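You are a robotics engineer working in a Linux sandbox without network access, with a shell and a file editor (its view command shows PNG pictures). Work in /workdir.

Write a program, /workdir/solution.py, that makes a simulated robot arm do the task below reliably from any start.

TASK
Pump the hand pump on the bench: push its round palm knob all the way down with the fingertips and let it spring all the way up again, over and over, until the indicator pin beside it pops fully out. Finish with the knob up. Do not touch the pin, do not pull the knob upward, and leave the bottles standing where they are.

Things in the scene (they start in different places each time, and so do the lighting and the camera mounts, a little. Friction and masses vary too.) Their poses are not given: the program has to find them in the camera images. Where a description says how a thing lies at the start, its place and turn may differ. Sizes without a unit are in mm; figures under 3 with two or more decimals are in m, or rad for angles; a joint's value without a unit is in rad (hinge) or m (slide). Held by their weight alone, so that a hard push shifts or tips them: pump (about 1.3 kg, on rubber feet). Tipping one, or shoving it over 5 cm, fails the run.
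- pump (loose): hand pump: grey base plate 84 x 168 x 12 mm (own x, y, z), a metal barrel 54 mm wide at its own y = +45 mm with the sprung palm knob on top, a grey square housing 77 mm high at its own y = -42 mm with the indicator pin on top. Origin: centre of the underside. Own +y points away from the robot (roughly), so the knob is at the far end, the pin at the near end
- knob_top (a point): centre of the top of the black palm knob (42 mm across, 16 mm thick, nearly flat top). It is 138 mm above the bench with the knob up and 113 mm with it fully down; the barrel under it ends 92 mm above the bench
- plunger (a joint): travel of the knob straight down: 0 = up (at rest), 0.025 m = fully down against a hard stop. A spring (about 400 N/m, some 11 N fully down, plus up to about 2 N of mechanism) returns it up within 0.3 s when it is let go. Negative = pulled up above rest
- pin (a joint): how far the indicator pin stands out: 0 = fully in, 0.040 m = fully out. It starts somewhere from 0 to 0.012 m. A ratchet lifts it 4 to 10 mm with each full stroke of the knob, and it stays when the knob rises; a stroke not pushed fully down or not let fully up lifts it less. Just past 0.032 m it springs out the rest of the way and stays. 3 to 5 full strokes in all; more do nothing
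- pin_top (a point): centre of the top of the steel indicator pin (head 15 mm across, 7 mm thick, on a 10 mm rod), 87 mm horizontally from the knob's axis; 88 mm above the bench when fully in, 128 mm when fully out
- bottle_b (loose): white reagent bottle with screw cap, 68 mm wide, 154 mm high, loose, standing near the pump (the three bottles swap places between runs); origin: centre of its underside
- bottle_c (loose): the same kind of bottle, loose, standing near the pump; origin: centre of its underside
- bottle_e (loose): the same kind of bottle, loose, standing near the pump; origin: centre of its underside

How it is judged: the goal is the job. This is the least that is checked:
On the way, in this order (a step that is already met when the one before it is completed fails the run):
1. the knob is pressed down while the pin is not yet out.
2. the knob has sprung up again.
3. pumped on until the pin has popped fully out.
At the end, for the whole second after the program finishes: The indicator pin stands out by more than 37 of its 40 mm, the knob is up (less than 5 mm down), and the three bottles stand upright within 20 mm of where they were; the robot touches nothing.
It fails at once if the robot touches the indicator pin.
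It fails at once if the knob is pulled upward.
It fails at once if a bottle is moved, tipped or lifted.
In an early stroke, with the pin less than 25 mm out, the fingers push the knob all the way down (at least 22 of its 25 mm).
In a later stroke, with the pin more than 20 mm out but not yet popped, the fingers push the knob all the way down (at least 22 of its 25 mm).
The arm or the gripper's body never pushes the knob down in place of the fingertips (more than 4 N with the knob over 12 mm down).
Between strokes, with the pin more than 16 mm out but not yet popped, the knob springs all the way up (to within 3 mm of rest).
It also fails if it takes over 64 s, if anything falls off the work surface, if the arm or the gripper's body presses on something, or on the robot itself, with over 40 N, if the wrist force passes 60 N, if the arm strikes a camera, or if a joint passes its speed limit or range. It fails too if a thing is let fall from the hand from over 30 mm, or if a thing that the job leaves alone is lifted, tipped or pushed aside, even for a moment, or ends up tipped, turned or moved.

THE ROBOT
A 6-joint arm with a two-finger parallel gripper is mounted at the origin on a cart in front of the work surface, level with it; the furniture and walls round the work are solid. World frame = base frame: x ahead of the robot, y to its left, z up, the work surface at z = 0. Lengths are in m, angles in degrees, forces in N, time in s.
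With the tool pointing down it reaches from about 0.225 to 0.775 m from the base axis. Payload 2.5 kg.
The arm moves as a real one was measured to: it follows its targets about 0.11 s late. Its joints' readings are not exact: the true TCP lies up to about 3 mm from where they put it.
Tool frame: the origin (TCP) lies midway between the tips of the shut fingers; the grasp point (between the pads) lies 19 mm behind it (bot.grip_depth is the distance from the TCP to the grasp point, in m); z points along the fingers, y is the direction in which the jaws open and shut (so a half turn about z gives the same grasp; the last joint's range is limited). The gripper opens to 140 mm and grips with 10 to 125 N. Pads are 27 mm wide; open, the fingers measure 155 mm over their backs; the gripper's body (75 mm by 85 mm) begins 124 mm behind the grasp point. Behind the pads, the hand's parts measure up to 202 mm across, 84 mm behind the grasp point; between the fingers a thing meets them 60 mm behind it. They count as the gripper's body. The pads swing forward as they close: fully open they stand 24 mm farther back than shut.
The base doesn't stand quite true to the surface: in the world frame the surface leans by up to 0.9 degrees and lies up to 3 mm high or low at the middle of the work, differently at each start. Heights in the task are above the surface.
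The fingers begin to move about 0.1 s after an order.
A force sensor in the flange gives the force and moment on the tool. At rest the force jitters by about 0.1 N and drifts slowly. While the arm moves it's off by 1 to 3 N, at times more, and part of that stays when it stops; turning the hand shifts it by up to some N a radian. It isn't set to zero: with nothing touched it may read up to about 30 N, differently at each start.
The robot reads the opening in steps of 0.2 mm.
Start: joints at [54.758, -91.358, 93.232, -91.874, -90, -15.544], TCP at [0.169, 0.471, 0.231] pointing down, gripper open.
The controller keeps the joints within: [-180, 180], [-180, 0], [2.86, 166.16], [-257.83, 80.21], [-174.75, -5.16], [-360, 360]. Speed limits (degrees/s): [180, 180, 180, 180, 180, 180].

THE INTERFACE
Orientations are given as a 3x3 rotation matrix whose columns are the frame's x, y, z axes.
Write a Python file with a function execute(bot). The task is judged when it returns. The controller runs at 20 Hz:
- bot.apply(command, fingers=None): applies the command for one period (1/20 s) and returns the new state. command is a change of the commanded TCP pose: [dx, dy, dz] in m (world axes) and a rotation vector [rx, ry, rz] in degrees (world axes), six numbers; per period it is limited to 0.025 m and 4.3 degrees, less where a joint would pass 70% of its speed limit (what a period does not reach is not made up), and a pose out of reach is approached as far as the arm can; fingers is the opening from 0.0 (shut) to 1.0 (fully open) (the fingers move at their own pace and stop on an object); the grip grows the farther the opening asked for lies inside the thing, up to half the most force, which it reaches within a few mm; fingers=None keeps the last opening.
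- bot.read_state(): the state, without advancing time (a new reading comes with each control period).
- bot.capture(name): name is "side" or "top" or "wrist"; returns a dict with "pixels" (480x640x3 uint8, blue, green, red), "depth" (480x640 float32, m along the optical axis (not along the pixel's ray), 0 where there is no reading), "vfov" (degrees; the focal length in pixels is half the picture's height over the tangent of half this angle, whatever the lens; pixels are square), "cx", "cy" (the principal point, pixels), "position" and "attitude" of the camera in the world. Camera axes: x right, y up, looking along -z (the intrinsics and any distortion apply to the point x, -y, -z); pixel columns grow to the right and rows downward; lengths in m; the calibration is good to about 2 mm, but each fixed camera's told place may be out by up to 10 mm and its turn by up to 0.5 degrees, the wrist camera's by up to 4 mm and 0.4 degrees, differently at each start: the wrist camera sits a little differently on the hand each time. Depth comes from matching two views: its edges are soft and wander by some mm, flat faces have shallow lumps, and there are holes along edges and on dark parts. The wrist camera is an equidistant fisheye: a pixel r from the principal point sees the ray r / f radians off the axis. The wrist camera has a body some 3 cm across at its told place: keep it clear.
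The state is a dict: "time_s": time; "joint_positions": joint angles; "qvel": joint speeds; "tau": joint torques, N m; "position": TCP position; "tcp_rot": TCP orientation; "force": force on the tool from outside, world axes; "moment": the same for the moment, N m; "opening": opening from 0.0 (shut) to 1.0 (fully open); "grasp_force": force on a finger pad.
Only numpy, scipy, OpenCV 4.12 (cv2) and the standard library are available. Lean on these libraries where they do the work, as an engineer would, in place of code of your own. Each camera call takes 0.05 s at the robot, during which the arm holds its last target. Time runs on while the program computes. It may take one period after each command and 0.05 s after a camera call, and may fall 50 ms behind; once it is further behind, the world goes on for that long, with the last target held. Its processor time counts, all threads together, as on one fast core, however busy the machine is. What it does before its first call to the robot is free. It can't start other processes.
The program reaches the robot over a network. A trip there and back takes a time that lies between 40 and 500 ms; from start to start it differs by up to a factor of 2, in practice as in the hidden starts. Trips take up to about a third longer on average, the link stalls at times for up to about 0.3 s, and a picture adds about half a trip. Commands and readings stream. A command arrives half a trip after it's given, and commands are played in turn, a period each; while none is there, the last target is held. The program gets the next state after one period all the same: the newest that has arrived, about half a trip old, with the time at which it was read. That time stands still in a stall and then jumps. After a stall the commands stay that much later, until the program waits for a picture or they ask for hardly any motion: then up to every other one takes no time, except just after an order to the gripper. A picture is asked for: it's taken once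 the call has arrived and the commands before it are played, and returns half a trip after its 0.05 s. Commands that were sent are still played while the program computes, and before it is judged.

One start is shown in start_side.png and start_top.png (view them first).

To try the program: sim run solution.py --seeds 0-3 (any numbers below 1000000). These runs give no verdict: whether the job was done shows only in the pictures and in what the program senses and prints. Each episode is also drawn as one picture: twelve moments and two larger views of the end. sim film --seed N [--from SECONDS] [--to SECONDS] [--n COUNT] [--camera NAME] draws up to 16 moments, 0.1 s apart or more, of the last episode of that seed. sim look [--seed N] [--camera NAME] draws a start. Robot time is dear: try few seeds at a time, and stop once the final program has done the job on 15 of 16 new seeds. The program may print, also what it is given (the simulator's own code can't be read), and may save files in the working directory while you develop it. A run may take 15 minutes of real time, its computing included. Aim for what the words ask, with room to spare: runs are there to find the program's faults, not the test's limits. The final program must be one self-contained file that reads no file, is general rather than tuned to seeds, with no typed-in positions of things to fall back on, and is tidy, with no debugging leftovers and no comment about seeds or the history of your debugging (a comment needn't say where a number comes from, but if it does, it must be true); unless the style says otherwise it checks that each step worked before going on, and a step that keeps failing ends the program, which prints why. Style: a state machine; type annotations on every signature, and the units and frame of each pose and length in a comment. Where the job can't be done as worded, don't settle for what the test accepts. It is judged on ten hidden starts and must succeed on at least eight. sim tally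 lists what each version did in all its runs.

View /workdir/start_side.png

View /workdir/start_top.png

```bash
cd /workdir; ls -la; sim --help; nproc; python3 -c "import matplotlib"
```

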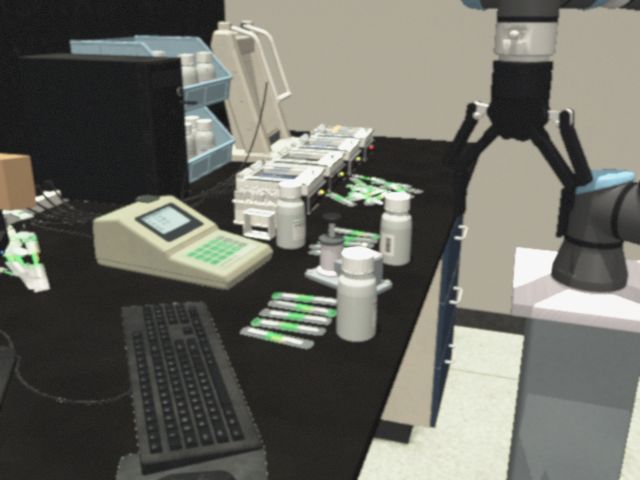

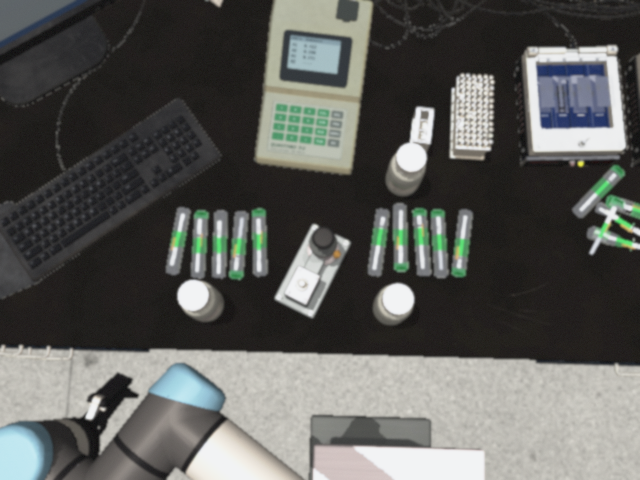

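```text
total 872
drwxr-xr-x  3 agent agent   4096 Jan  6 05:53 .
drwxr-xr-x 23 root  root    4096 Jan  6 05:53 ..
drwxr-xr-x  2 agent agent   4096 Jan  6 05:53 pics
-rw-r--r--  1 agent agent 443827 Jan  1  1970 start_side.png
-rw-r--r--  1 agent agent 430771 Jan  1  1970 start_top.png
usage: sim [-h] {run,look,film,tally} ...

positional arguments:
  {run,look,film,tally}

options:
  -h, --help            show this help message and exit
4
Traceback (most recent call last):
  File "<string>", line 1, in <module>
    import matplotlib
ModuleNotFoundError: No module named 'matplotlib'
```

```bash
cd /workdir; sim run --help; sim look --help; sim film --help; ls pics
cat > probe.py <<'E'
import numpy as np, pickle, time
def execute(bot):
    s=bot.read_state(); print(s, bot.grip_depth)
    d={}
    for n in ("top","side","wrist"):
        d[n]=bot.capture(n); print(n,{k:v for k,v in d[n].items() if k not in("pixels","depth")}, bot.read_state()["time_s"])
    d["s"]=s
    pickle.dump(d,open("cap_%d.pkl"%int(abs(d["top"]["position"][0])*1e6),"wb"))
E
sim run probe.py --seeds 0-3; ls . pics
```

```text
usage: sim run [-h] [--seeds SEEDS] [--film] program

positional arguments:
  program

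options:
  -h, --help     show this help message and exit
  --seeds SEEDS
  --film
usage: sim look [-h] [--seed SEED] [--camera CAMERA]

options:
  -h, --help       show this help message and exit
  --seed SEED
  --camera CAMERA
usage: sim film [-h] [--seed SEED] [--from START] [--to STOP] [--n N]
                [--camera CAMERA]

options:
  -h, --help       show this help message and exit
  --seed SEED
  --from START
  --to STOP
  --n N
  --camera CAMERA
seed 0: ran (1.96 s)
  peaks (forces smoothed over 0.04 s; joint_speed as a share of its limit): {'wrist_N': 0.02, 'joint_speed': 0.0}
  printed:
    {'time_s': 0.0, 'joint_positions': array([ 54.75711811, -91.35812043,  93.23237997, -91.87378245,
           -90.00021046, -15.5454909 ]), 'qvel': array([ 0.03405838, -0.01533748, -0.08016057,  0.00093595, -0.09022374,
           -0.01160123]), 'tau': array([ 2.07933825e-02, -2.27651172e+01, -2.36773648e+01, -2.66510187e+00,
           -1.37951154e-02,  1.58804363e-02]), 'position': array([0.16853167, 0.47074559, 0.23119296]), 'tcp_rot': array([[ 3.37052387e-01,  9.41485894e-01, -1.80496951e-06],
           [ 9.41485894e-01, -3.37052387e-01, -8.92020370e-06],
           [-9.00661524e-06,  1.30722262e-06, -1.00000000e+00]]), 'force': array([  5.10052412,   9.27740401, -15.50610979]), 'moment': array([ 0.22815633, -0.29669624, -0.10181622]), 'grasp_force': 0.0, 'opening': 0.9995571428571428} 0.0188
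    top {'vfov': 36.86192742343056, 'cx': 313.84686848555384, 'cy': 239.08506269755173, 'position': array([0.2787097 , 0.16425899, 1.39803369]), 'attitude': array([[-0.00748387,  0.97999359, -0.19888828],
           [-0.99994287, -0.00885214, -0.00599132],
           [-0.00763204,  0.19883208,  0.98000385]])} 0.1583
    side {'vfov': 41.317738652206145, 'cx': 329.98911870482857, 'cy': 229.44143986387598, 'position': array([0.13706426, 1.34157827, 0.55315607]), 'attitude': array([[-0.95384468,  0.08923335, -0.28673634],
           [-0.29998866, -0.32663248,  0.8962801 ],
           [-0.01367933,  0.94092966,  0.33832565]])} 0.3917
    wrist {'vfov': 64.29368290615861, 'cx': 321.8277050361215, 'cy': 241.27930119756502, 'position': array([0.21307895, 0.53811493, 0.45399625]), 'attitude': array([[ 0.94155291,  0.32771504,  0.07798058],
           [-0.33686253,  0.91505933,  0.22178831],
           [ 0.00132651, -0.23509417,  0.97197169]])} 0.6
seed 1: ran (2.39 s)
  peaks (forces smoothed over 0.04 s; joint_speed as a share of its limit): {'wrist_N': 0.02, 'joint_speed': 0.0}
  printed:
    {'time_s': 0.0, 'joint_positions': array([ 54.75780566, -91.35812043,  93.23169242, -91.87378245,
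           -90.00021046, -15.5441158 ]), 'qvel': array([-0.01403026,  0.01275366, -0.00726972, -0.01067573,  0.08228495,
            0.02817876]), 'tau': array([-3.14157042e-01, -2.21936713e+01, -2.36958846e+01, -2.68661571e+00,
            2.09160886e-02,  3.69093984e-02]), 'position': array([0.1685285 , 0.4707511 , 0.23119886]), 'tcp_rot': array([[ 3.37063685e-01,  9.41481849e-01,  5.11954469e-06],
           [ 9.41481849e-01, -3.37063685e-01,  8.80416738e-07],
           [ 2.55450898e-06,  4.52320189e-06, -1.00000000e+00]]), 'force': array([ 1.23629277, -9.21931057, -4.00857503]), 'moment': array([-0.09483107,  0.0377451 , -0.1062184 ]), 'grasp_force': 0.0, 'opening': 0.9995571428571428} 0.0188
    top {'vfov': 36.86192742343056, 'cx': 313.84686848555384, 'cy': 239.08506269755173, 'position': array([0.29042633, 0.16789052, 1.39045129]), 'attitude': array([[-0.0188624 ,  0.98641412, -0.16319131],
           [-0.99982039, -0.01830811,  0.00490003],
           [ 0.00184574,  0.16325442,  0.98658228]])} 0.2583
    side {'vfov': 41.317738652206145, 'cx': 329.98911870482857, 'cy': 229.44143986387598, 'position': array([0.16164987, 1.35119612, 0.56763578]), 'attitude': array([[-0.95932809,  0.10483899, -0.26210379],
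           [-0.28221929, -0.33489897,  0.89899663],
           [ 0.00647161,  0.93640347,  0.35086558]])} 0.625
    wrist {'vfov': 64.29368290615861, 'cx': 321.8277050361215, 'cy': 241.27930119756502, 'position': array([0.21307511, 0.53811679, 0.45399288]), 'attitude': array([[ 0.94155288,  0.32771516,  0.07798046],
           [-0.33686261,  0.91505927,  0.22178845],
           [ 0.0013267 , -0.23509425,  0.97197167]])} 0.9917
seed 2: ran (2.29 s)
  peaks (forces smoothed over 0.04 s; joint_speed as a share of its limit): {'wrist_N': 0.02, 'joint_speed': 0.0}
  printed:
    {'time_s': 0.0, 'joint_positions': array([ 54.75849321, -91.35812043,  93.23237997, -91.87378245,
           -90.00021046, -15.5441158 ]), 'qvel': array([-0.004656  , -0.02390752,  0.00638272,  0.0461775 ,  0.00326842,
           -0.03198375]), 'tau': array([ 1.01492665e-01, -2.29958757e+01, -2.36705097e+01, -2.65975504e+00,
           -8.10461314e-03, -2.85837760e-02]), 'position': array([0.16852038, 0.47074963, 0.23119296]), 'tcp_rot': array([[ 3.37052387e-01,  9.41485894e-01, -1.80475543e-06],
           [ 9.41485894e-01, -3.37052387e-01, -8.92024702e-06],
           [-9.00658386e-06,  1.30743878e-06, -1.00000000e+00]]), 'force': array([ -0.38605387,  -3.20490441, -13.40669277]), 'moment': array([ 0.11535751,  0.18284313, -0.0461473 ]), 'grasp_force': 0.0, 'opening': 0.9995571428571428} 0.0188
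    top {'vfov': 36.86192742343056, 'cx': 313.84686848555384, 'cy': 239.08506269755173, 'position': array([0.25920629, 0.14253199, 1.41948946]), 'attitude': array([[-0.02950999,  0.97959334, -0.19881157],
           [-0.99936386, -0.03289946, -0.01376614],
           [-0.02002601,  0.19827886,  0.97994105]])} 0.2333
    side {'vfov': 41.317738652206145, 'cx': 329.98911870482857, 'cy': 229.44143986387598, 'position': array([0.15931254, 1.34226067, 0.57073782]), 'attitude': array([[-0.95271791,  0.07707984, -0.29391713],
           [-0.30214713, -0.34276672,  0.8895044 ],
           [-0.03218215,  0.936253  ,  0.34984945]])} 0.575
    wrist {'vfov': 64.29368290615861, 'cx': 321.8277050361215, 'cy': 241.27930119756502, 'position': array([0.21307221, 0.5381201 , 0.45398949]), 'attitude': array([[ 0.94155289,  0.32771513,  0.0779805 ],
           [-0.33686259,  0.91505933,  0.22178824],
           [ 0.00132658, -0.23509407,  0.97197172]])} 0.9
seed 3: ran (2.02 s)
  peaks (forces smoothed over 0.04 s; joint_speed as a share of its limit): {'wrist_N': 0.03, 'joint_speed': 0.0}
  printed:
    {'time_s': 0.0, 'joint_positions': array([ 54.75780566, -91.35812043,  93.23169242, -91.87378245,
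           -89.99952291, -15.5441158 ]), 'qvel': array([-0.01962662,  0.03366489, -0.00328582,  0.04020551, -0.00706424,
           -0.01666815]), 'tau': array([ 4.08318764e-01, -2.31457947e+01, -2.36719191e+01, -2.61062106e+00,
            3.62840283e-02, -5.66090075e-03]), 'position': array([0.16852513, 0.47075348, 0.23119886]), 'tcp_rot': array([[ 3.37063685e-01,  9.41481849e-01, -4.68109741e-06],
           [ 9.41481849e-01, -3.37063685e-01,  7.80482390e-06],
           [ 5.77027209e-06, -7.03789095e-06, -1.00000000e+00]]), 'force': array([4.49296391, 0.2386376 , 0.92098463]), 'moment': array([ 0.00464657, -0.06075736, -0.02663447]), 'grasp_force': 0.0, 'opening': 0.9995571428571428} 0.0188
    top {'vfov': 36.86192742343056, 'cx': 313.84686848555384, 'cy': 239.08506269755173, 'position': array([0.25671592, 0.151038  , 1.40868026]), 'attitude': array([[-0.01206956,  0.98035491, -0.19687198],
           [-0.99990042, -0.01327278, -0.00479335],
           [-0.00731223,  0.19679452,  0.98041749]])} 0.1833
    side {'vfov': 41.317738652206145, 'cx': 329.98911870482857, 'cy': 229.44143986387598, 'position': array([0.12818174, 1.34507427, 0.55422893]), 'attitude': array([[-0.9451694 ,  0.12176824, -0.30303021],
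           [-0.32637676, -0.31942454,  0.88963261],
           [ 0.01153371,  0.93975553,  0.34165262]])} 0.425
    wrist {'vfov': 64.29368290615861, 'cx': 321.8277050361215, 'cy': 241.27930119756502, 'position': array([0.21307759, 0.53811763, 0.4539942 ]), 'attitude': array([[ 0.94155289,  0.32771513,  0.07798045],
           [-0.33686257,  0.91505934,  0.2217882 ],
           [ 0.00132661, -0.23509401,  0.97197173]])} 0.6583
4 run
.:
cap_256715.pkl
cap_259206.pkl
cap_278709.pkl
cap_290426.pkl
pics
probe.py
start_side.png
start_top.png

pics:
```

```bash
cd /workdir; cat > v.py <<'E'
import numpy as np, pickle, cv2, glob
def cloud(c,fish=False):
    h,w=c["depth"].shape; f=h/2/np.tan(np.radians(c["vfov"])/2)
    u,v=np.meshgrid((np.arange(w)-c["cx"])/f,(np.arange(h)-c["cy"])/f)
    if fish:
        r=np.hypot(u,v); k=np.tan(r)/np.maximum(r,1e-9); u=u*k; v=v*k
    d=c["depth"]; p=np.stack([u*d,-v*d,-d],-1)@c["attitude"].T+c["position"]
    p[d<=0]=np.nan; return p
def hm(p,lo=-.01,hi=.17):
    z=p[...,2]; im=cv2.applyColorMap(np.clip((np.nan_to_num(z)-lo)/(hi-lo)*255,0,255).astype(np.uint8),cv2.COLORMAP_TURBO); im[np.isnan(z)]=0; return im
if __name__=="__main__":
  rows=[]
  for f in sorted(glob.glob("cap_*.pkl")):
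    d=pickle.load(open(f,"rb")); p=cloud(d["top"])
    a=np.vstack([d["top"]["pixels"][120:360,160:460],hm(p)[120:360,160:460]]); rows.append(cv2.resize(a,None,fx=1.6,fy=1.6))
    print(p[270,315], np.nanmedian(p[320:340,230:280].reshape(-1,3),0))
  cv2.imwrite("a.png",np.hstack(rows))
  cv2.imwrite("b.png",np.vstack([np.hstack([d["wrist"]["pixels"],hm(cloud(d["wrist"],True))]),np.hstack([d["side"]["pixels"],hm(cloud(d["side"]))])]))
E
python3 v.py
```

View /workdir/a.png

View /workdir/b.png

```text
[0.46938938 0.15620762 0.04982563] [0.36047793 0.27652086 0.00219016]
[0.47723439 0.16142285 0.04425172] [0.36719657 0.28251335 0.01102033]
[0.48303693 0.17047478 0.10990807] [0.38472082 0.28765751 0.00380406]
[0.45034144 0.16032602 0.07532317] [ 0.34820675  0.28472866 -0.0003969 ]
```

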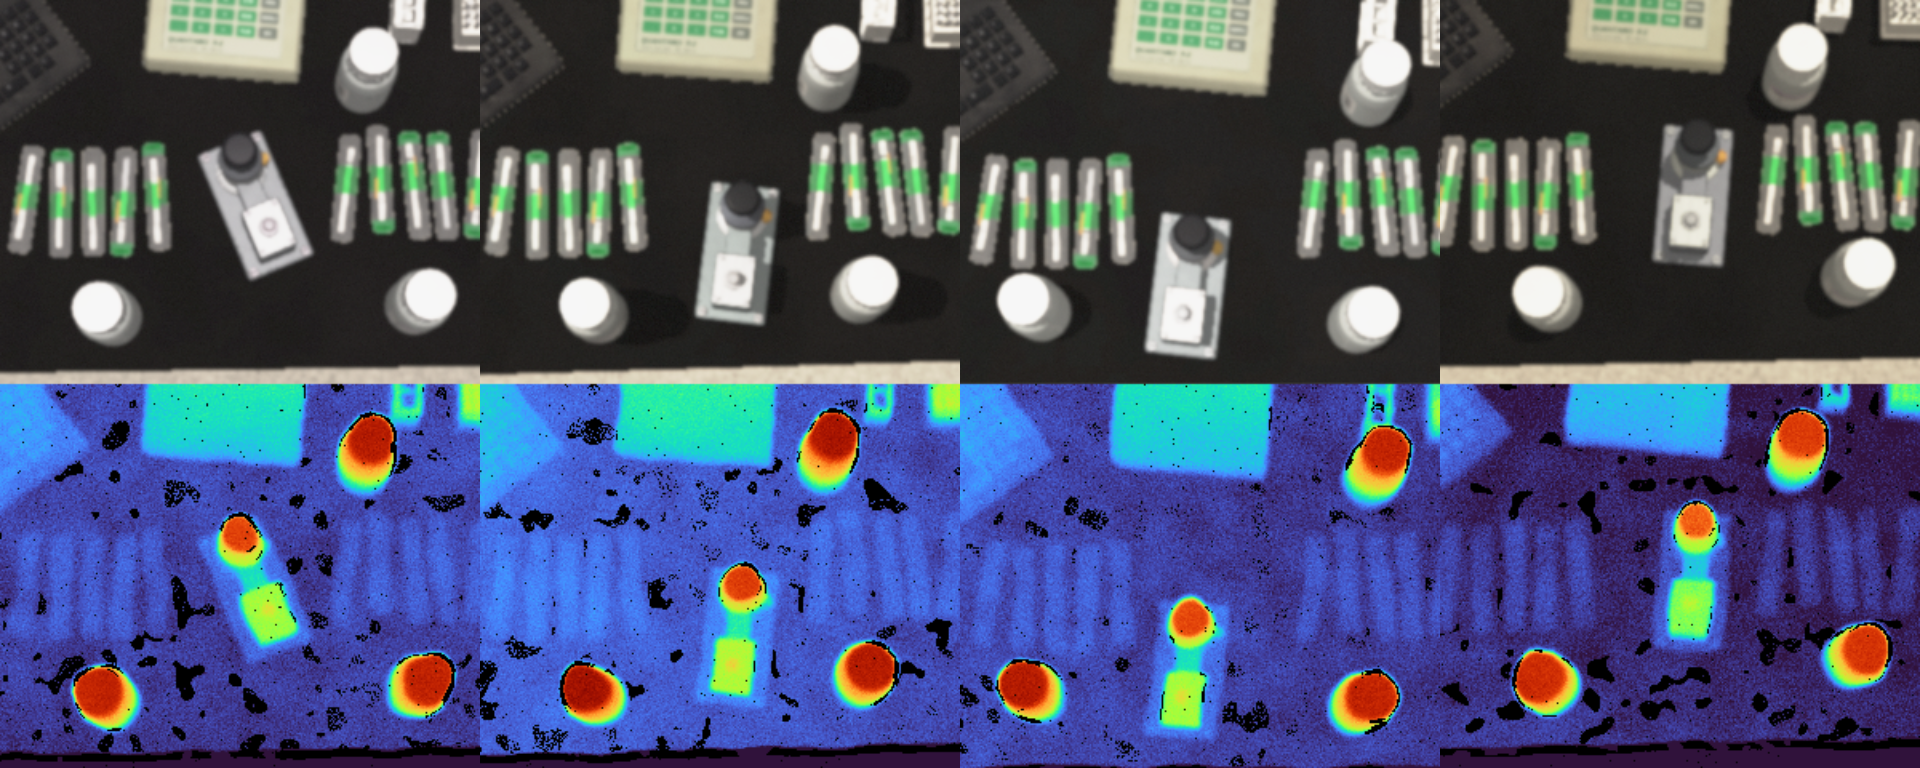

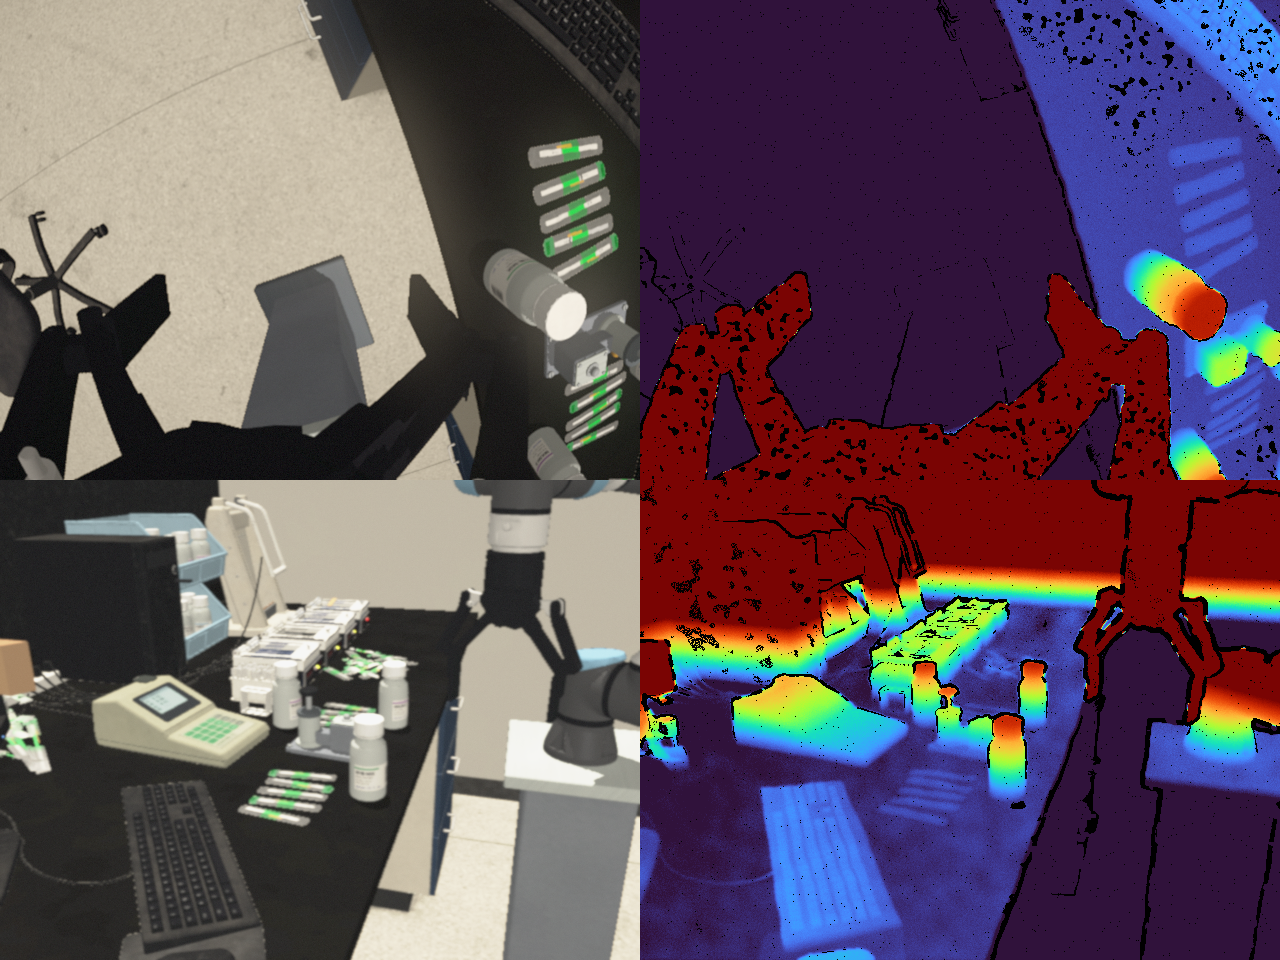

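```bash
cd /workdir; cat > probe2.py <<'E'
import numpy as np, pickle, cv2
from scipy.spatial.transform import Rotation as Ro
def cloud(c,fish=False):
    h,w=c["depth"].shape; f=h/2/np.tan(np.radians(c["vfov"])/2)
    u,v=np.meshgrid((np.arange(w)-c["cx"])/f,(np.arange(h)-c["cy"])/f)
    if fish:
        r=np.hypot(u,v); k=np.tan(r)/np.maximum(r,1e-9); u=u*k; v=v*k
    d=c["depth"]; p=np.stack([u*d,-v*d,-d],-1)@c["attitude"].T+c["position"]
    p[d<=0]=np.nan; return p
def execute(bot):
    s=bot.read_state(); P=s["position"].copy(); R=Ro.from_matrix(s["tcp_rot"]); log=[]; caps=[]
    def ap(d,r=np.zeros(3)):
        nonlocal P,R
        s=bot.apply(np.r_[d,r],0.0); P=P+d; R=Ro.from_rotvec(r,degrees=True)*R
        log.append(np.r_[s["time_s"],P,s["position"],s["force"],s["opening"],s["moment"]]); return s
    def mv(p,T,r=None):
        n=int(T*20); d=p-P; rv=(r*R.inv()).as_rotvec(degrees=True) if r else np.zeros(3)
        for w in np.diff((1-np.cos(np.linspace(0,np.pi,n+1)))/2): ap(d*w,rv*w)
    def wait(n):
        for _ in range(n): s=ap(np.zeros(3))
        return s
    c=bot.capture("top"); caps.append(c); p=cloud(c)
    m=(p[...,2]>.12)&(p[...,2]<.16)&(c["pixels"].max(2)<110)&(abs(p[...,0]-.5)<.12)&(abs(p[...,1]-.16)<.1)
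    k=np.median(p[m],0); m=(abs(p[...,2]-k[2]+.058)<.012)&(abs(np.linalg.norm(p[...,:2]-k[:2],axis=2)-.087)<.035)
    h=np.median(p[m],0); a=np.r_[(h-k)[:2],0]; a/=np.linalg.norm(a); print(k,h)
    z=np.array([0,0,-1.]); Rg=Ro.from_matrix(np.c_[a,np.cross(z,a),z])
    mv(np.r_[(k-a*.045)[:2],.22],3.5,Rg); s=wait(14); print(s["position"]-P,s["joint_positions"])
    c=bot.capture("wrist"); caps.append(c); p=cloud(c,True)
    m=(abs(p[...,2]-.138)<.012)&(np.linalg.norm(p[...,:2]-k[:2],axis=2)<.04); k=np.median(p[m],0); print(k)
    mv(k+[0,0,.012],1.5); f0=wait(16)["force"]; caps.append(bot.capture("wrist"))
    zb=None
    for i in range(5):
        if zb is None:
            mv(k-[0,0,.016],1.5); wait(12)
            for j in range(30):
                ap(np.array([0,0,-.0007])); s=wait(11); print(round(P[2]-k[2],4),round(s["position"][2]-k[2],4),(s["force"]-f0).round(1))
                if s["force"][2]-f0[2]>24: break
            zb=P[2]+.0005
        else: mv(np.r_[k[:2],zb],1.2); wait(10)
        caps.append(bot.capture("wrist"))
        mv(k+[0,0,.012],1); wait(10); caps.append(bot.capture("wrist"))
    pickle.dump((caps,np.array(log),k,a),open("p2_%d.pkl"%int(caps[0]["position"][0]*1e6),"wb"))
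E
sim run probe2.py --seeds 0-1; ls . pics
```

```text
seed 0: ran (36.16 s)
  peaks (forces smoothed over 0.04 s; joint_speed as a share of its limit): {'wrist_N': 30.01, 'joint_speed': 0.38}
  printed:
    [0.48543656 0.18978655 0.13845411] [0.40134967 0.20029816 0.08041832]
    [-1.06257103e-05  1.02183169e-05  7.07531144e-06] [   5.34844643  -82.76856635   85.8020341   -93.03230311  -89.99952291
     -167.52552544]
    [0.48628252 0.19083419 0.14211826]
    -0.0167 -0.0161 [-3.1 -0.1  8.6]
    -0.0174 -0.0168 [-3.3  0.1  9.5]
    -0.0181 -0.0175 [-3.1  0.1  9.6]
    -0.0188 -0.0182 [-3.9  0.2  9.5]
    -0.0195 -0.0189 [-3.6  0.6  9.7]
    -0.0202 -0.0196 [-2.9  0.4 10. ]
    -0.0209 -0.0202 [-3.2  0.3 10.4]
    -0.0216 -0.0209 [-3.2  0.1 10.8]
    -0.0223 -0.0216 [-3.6  0.1 11.1]
    -0.023 -0.0223 [-3.7 -0.  11.1]
    -0.0237 -0.023 [-4.  -0.2 11.3]
    -0.0244 -0.0237 [-4.3 -0.  11.7]
    -0.0251 -0.0243 [-4.2  0.5 11.7]
    -0.0258 -0.0246 [-7.3 -0.7 19.1]
    -0.0265 -0.0248 [-10.6  -1.3  28.1]
seed 1: ran (37.47 s)
  peaks (forces smoothed over 0.04 s; joint_speed as a share of its limit): {'wrist_N': 28.09, 'joint_speed': 0.4}
  printed:
    [0.55896571 0.14967476 0.13217636] [0.4706654  0.15665672 0.07287211]
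    [ 3.40235491e-07  4.41528814e-06 -7.30808106e-06] [   1.14820742  -74.33921127   75.56167402  -91.22198566  -89.99952291
     -174.33020139]
    [0.56987473 0.13521738 0.13794901]
    -0.0167 -0.0161 [-4.5 -0.6  8.4]
    -0.0174 -0.0168 [-5.  -0.8  8.7]
    -0.0181 -0.0175 [-5.1 -1.1  9.1]
    -0.0188 -0.0182 [-5.1 -1.4  9.3]
    -0.0195 -0.0188 [-5.4 -1.  10. ]
    -0.0202 -0.0195 [-5.2 -1.6 10.6]
    -0.0209 -0.0202 [-5.5 -0.9 10.2]
    -0.0216 -0.0209 [-5.8 -0.9 10.3]
    -0.0223 -0.0216 [-5.8 -1.1 11. ]
    -0.023 -0.0223 [-5.7 -1.  11.3]
    -0.0237 -0.0229 [-6.3 -1.5 11.8]
    -0.0244 -0.0236 [-6.9 -0.6 12.4]
    -0.0251 -0.0239 [-9.6 -0.4 18.6]
    -0.0258 -0.0241 [-12.3  -0.4  26.3]
seed 0 drawn, picture: /workdir/pics/film_6_0.png
seed 1 drawn, picture: /workdir/pics/film_6_1.png
2 run
.:
a.png
b.png
cap_256715.pkl
cap_259206.pkl
cap_278709.pkl
cap_290426.pkl
p2_278709.pkl
p2_290426.pkl
pics
probe.py
probe2.py
start_side.png
start_top.png
v.py

pics:
film_6_0.png
film_6_1.png
```

```bash
cd /workdir; cat > v2.py <<'E'
from v import *
np.set_printoptions(suppress=True,precision=4,linewidth=150)
rows=[]
for f in sorted(glob.glob("p2_*.pkl")):
    caps,log,k,a=pickle.load(open(f,"rb"))
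    sel=[caps[i] for i in (1,2,3,-1)]
    rows.append(np.vstack([np.hstack([c["pixels"][80:400,100:540] for c in sel]),np.hstack([hm(cloud(c,True),.06,.16)[80:400,100:540] for c in sel])]))
    pin=k+a*.087
    for c in caps[1:]:
        p=cloud(c,True); r=np.linalg.norm(p[...,:2]-pin[:2],axis=2); z=p[...,2]
        print(np.nanpercentile(z[r<.02],[10,25,50,90,95,99]))
    i=np.argmax(log[:,9]); print(log[110:175:2,[0,3,6,7,8,9,10]])
cv2.imwrite("a.png",np.vstack(rows))
E
python3 v2.py
```

View /workdir/a.png

View /workdir/pics/film_6_1.png

```text
[0.0812 0.0818 0.0827 0.097  0.0984 0.0998]
[0.0815 0.082  0.0828 0.0978 0.0991 0.1001]
[0.0813 0.0818 0.0826 0.1057 0.1068 0.1077]
[0.0815 0.082  0.0828 0.1061 0.107  0.108 ]
[0.0813 0.0819 0.0826 0.114  0.1148 0.1157]
[0.0815 0.0821 0.0828 0.1141 0.1151 0.116 ]
[0.0813 0.0818 0.0826 0.1221 0.1229 0.1237]
[0.0815 0.082  0.0829 0.122  0.1228 0.1238]
[0.0814 0.0819 0.0827 0.1319 0.1326 0.1334]
[0.0815 0.0821 0.0829 0.132  0.1327 0.1334]
[0.0814 0.0819 0.0827 0.1319 0.1326 0.1335]
[0.0815 0.082  0.0829 0.132  0.1328 0.1335]
[[  5.9333   0.1557   0.1641  -6.6082  -0.7218 -15.7277   0.    ]
 [  6.0333   0.1543   0.1598  -6.9897  -0.3629 -15.8368   0.    ]
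 [  6.1333   0.1541   0.1567  -7.5192  -0.9457 -16.2225   0.    ]
 [  6.2333   0.1541   0.1549  -7.0898  -1.2888 -15.8203   0.    ]
 [  6.3333   0.1541   0.1542  -6.708   -0.8221 -15.9635   0.    ]
 [  6.4333   0.1541   0.1541  -6.8172  -0.8127 -15.6394   0.    ]
 [  6.5333   0.1541   0.1541  -6.6831  -0.8593 -15.4864   0.    ]
 [  6.6333   0.1541   0.1541  -6.8371  -0.5226 -15.5497   0.    ]
 [  6.7333   0.1541   0.1541  -6.5201  -0.8183 -15.4197   0.    ]
 [  6.8417   0.1541   0.1541  -6.9024  -0.5718 -15.763    0.    ]
 [  7.1667   0.154    0.1541  -6.7326  -0.6872 -15.6272   0.    ]
 [  7.2667   0.1534   0.1541  -7.1491  -0.6771 -15.7983   0.    ]
 [  7.3667   0.1522   0.154   -6.8709  -0.53   -15.7433   0.    ]
 [  7.4667   0.1505   0.1535  -6.5134  -1.2205 -15.7944   0.    ]
 [  7.575    0.1483   0.1524  -6.4536  -0.3807 -15.6681   0.    ]
 [  7.6667   0.1458   0.1509  -6.5493  -0.2561 -16.1104   0.    ]
 [  7.775    0.143    0.1486  -6.6632  -0.061  -15.6894   0.    ]
 [  7.8667   0.1401   0.1463  -6.6381  -0.7311 -15.1121   0.    ]
 [  7.9667   0.1372   0.1436  -7.3302  -1.1029 -15.4679   0.    ]
 [  8.0667   0.1344   0.1408  -7.5033  -0.4456 -13.8565   0.    ]
 [  8.1667   0.1319   0.138   -8.2223  -0.6291 -12.3505  -0.    ]
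 [  8.2667   0.1297   0.1353  -9.2026  -0.5963 -10.0356  -0.    ]
 [  8.3667   0.128    0.1329  -9.2511  -1.4183  -9.251   -0.    ]
 [  8.4667   0.1268   0.1307  -9.5804  -0.8336  -8.302   -0.    ]
 [  8.5667   0.1262   0.1289  -9.3291  -0.3231  -7.7738   0.    ]
 [  8.6667   0.1261   0.1276 -10.0403  -0.9189  -7.7554   0.    ]
 [  8.7667   0.1261   0.1269  -9.6069  -0.5806  -7.5723   0.    ]
 [  8.8667   0.1261   0.1267  -9.9197  -0.461   -7.4085   0.    ]
 [  8.9667   0.1261   0.1267 -10.0708  -0.5862  -7.123    0.    ]
 [  9.075    0.1261   0.1267  -9.8693  -0.558   -7.1205   0.    ]
 [  9.175    0.1261   0.1267 -10.0346  -0.6457  -6.9778   0.    ]
 [  9.2667   0.1254   0.1267  -9.6689  -0.5001  -7.0719   0.    ]
 [  9.3667   0.1254   0.1267  -9.74    -0.7271  -7.2915   0.    ]]
[0.0779 0.0786 0.0794 0.0901 0.0913 0.0925]
[0.0781 0.0787 0.0795 0.0899 0.0915 0.0925]
[0.078  0.0785 0.0793 0.0981 0.0993 0.1003]
[0.0783 0.0788 0.0796 0.0978 0.0996 0.1006]
[0.078  0.0786 0.0793 0.1065 0.1075 0.1084]
[0.0782 0.0787 0.0795 0.1063 0.1075 0.1084]
[0.0781 0.0786 0.0794 0.1147 0.1155 0.1163]
[0.0782 0.0787 0.0795 0.1146 0.1155 0.1164]
[0.0781 0.0786 0.0794 0.1286 0.1293 0.1301]
[0.0782 0.0788 0.0796 0.1287 0.1294 0.1303]
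[0.0781 0.0786 0.0794 0.1286 0.1293 0.1301]
[0.0782 0.0787 0.0795 0.1286 0.1293 0.1301]
[[ 6.1917  0.1517  0.1658  1.2677  2.3526 -4.3079  0.    ]
 [ 6.2917  0.1501  0.1602  1.1726  2.4364 -4.2546  0.    ]
 [ 6.3917  0.1499  0.1557  0.8301  2.1453 -3.5051  0.    ]
 [ 6.4917  0.1499  0.1524  2.1771  1.5225 -4.467   0.    ]
 [ 6.5917  0.1499  0.1506  2.2181  2.126  -4.2496  0.    ]
 [ 6.6917  0.1499  0.15    2.1196  2.4187 -3.2999  0.    ]
 [ 6.7917  0.1499  0.15    2.5035  2.2202 -3.6514  0.    ]
 [ 6.8917  0.1499  0.15    1.9333  2.124  -3.499   0.    ]
 [ 6.9833  0.1499  0.1499  2.0949  2.246  -3.9141  0.    ]
 [ 7.0917  0.1499  0.15    2.2379  2.2586 -3.6041  0.    ]
 [ 7.5667  0.1499  0.1499  1.8292  2.3493 -3.6374  0.    ]
 [ 7.6667  0.1493  0.15    2.1408  2.2107 -3.5873  0.    ]
 [ 7.7667  0.1481  0.1499  2.0934  2.3679 -3.5827  0.    ]
 [ 7.8667  0.1464  0.1498  2.1067  2.2216 -3.377   0.    ]
 [ 7.9667  0.1442  0.1493  2.6396  1.7016 -3.3707  0.    ]
 [ 8.0667  0.1416  0.1483  1.7618  2.4024 -3.2973  0.    ]
 [ 8.1667  0.1389  0.1467  2.1339  2.1425 -3.3692  0.    ]
 [ 8.2667  0.1359  0.1446  1.0195  2.0213 -3.9962  0.    ]
 [ 8.3583  0.133   0.1424  1.3979  1.1721 -3.6902  0.    ]
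 [ 8.4667  0.1303  0.1395  1.2529  1.9008 -3.7128  0.    ]
 [ 8.5667  0.1277  0.1367  0.4979  1.7605 -2.0248  0.    ]
 [ 8.6583  0.1255  0.1341 -0.4861  1.8243  0.5157  0.    ]
 [ 8.7667  0.1238  0.1312 -0.3057  2.0072  1.8026  0.    ]
 [ 8.8667  0.1226  0.1287 -1.8457  1.7579  3.4417  0.    ]
 [ 8.9667  0.122   0.1265 -1.9202  1.6655  3.304   0.    ]
 [ 9.0667  0.1219  0.1247 -1.8418  1.7326  3.9702  0.    ]
 [ 9.1667  0.1219  0.1235 -2.2341  0.8629  4.7265  0.    ]
 [ 9.2667  0.1219  0.1228 -1.9448  1.7686  4.8421  0.    ]
 [ 9.3667  0.1219  0.1226 -2.1206  1.6668  5.1578  0.    ]
 [ 9.4583  0.1219  0.1225 -2.255   1.6031  4.6012  0.    ]
 [ 9.5583  0.1219  0.1225 -2.1256  1.6459  5.2456  0.    ]
 [ 9.6583  0.1212  0.1225 -2.8658  1.5646  5.2938  0.    ]
 [ 9.7667  0.1212  0.1225 -2.1632  1.6592  5.183   0.    ]]
```

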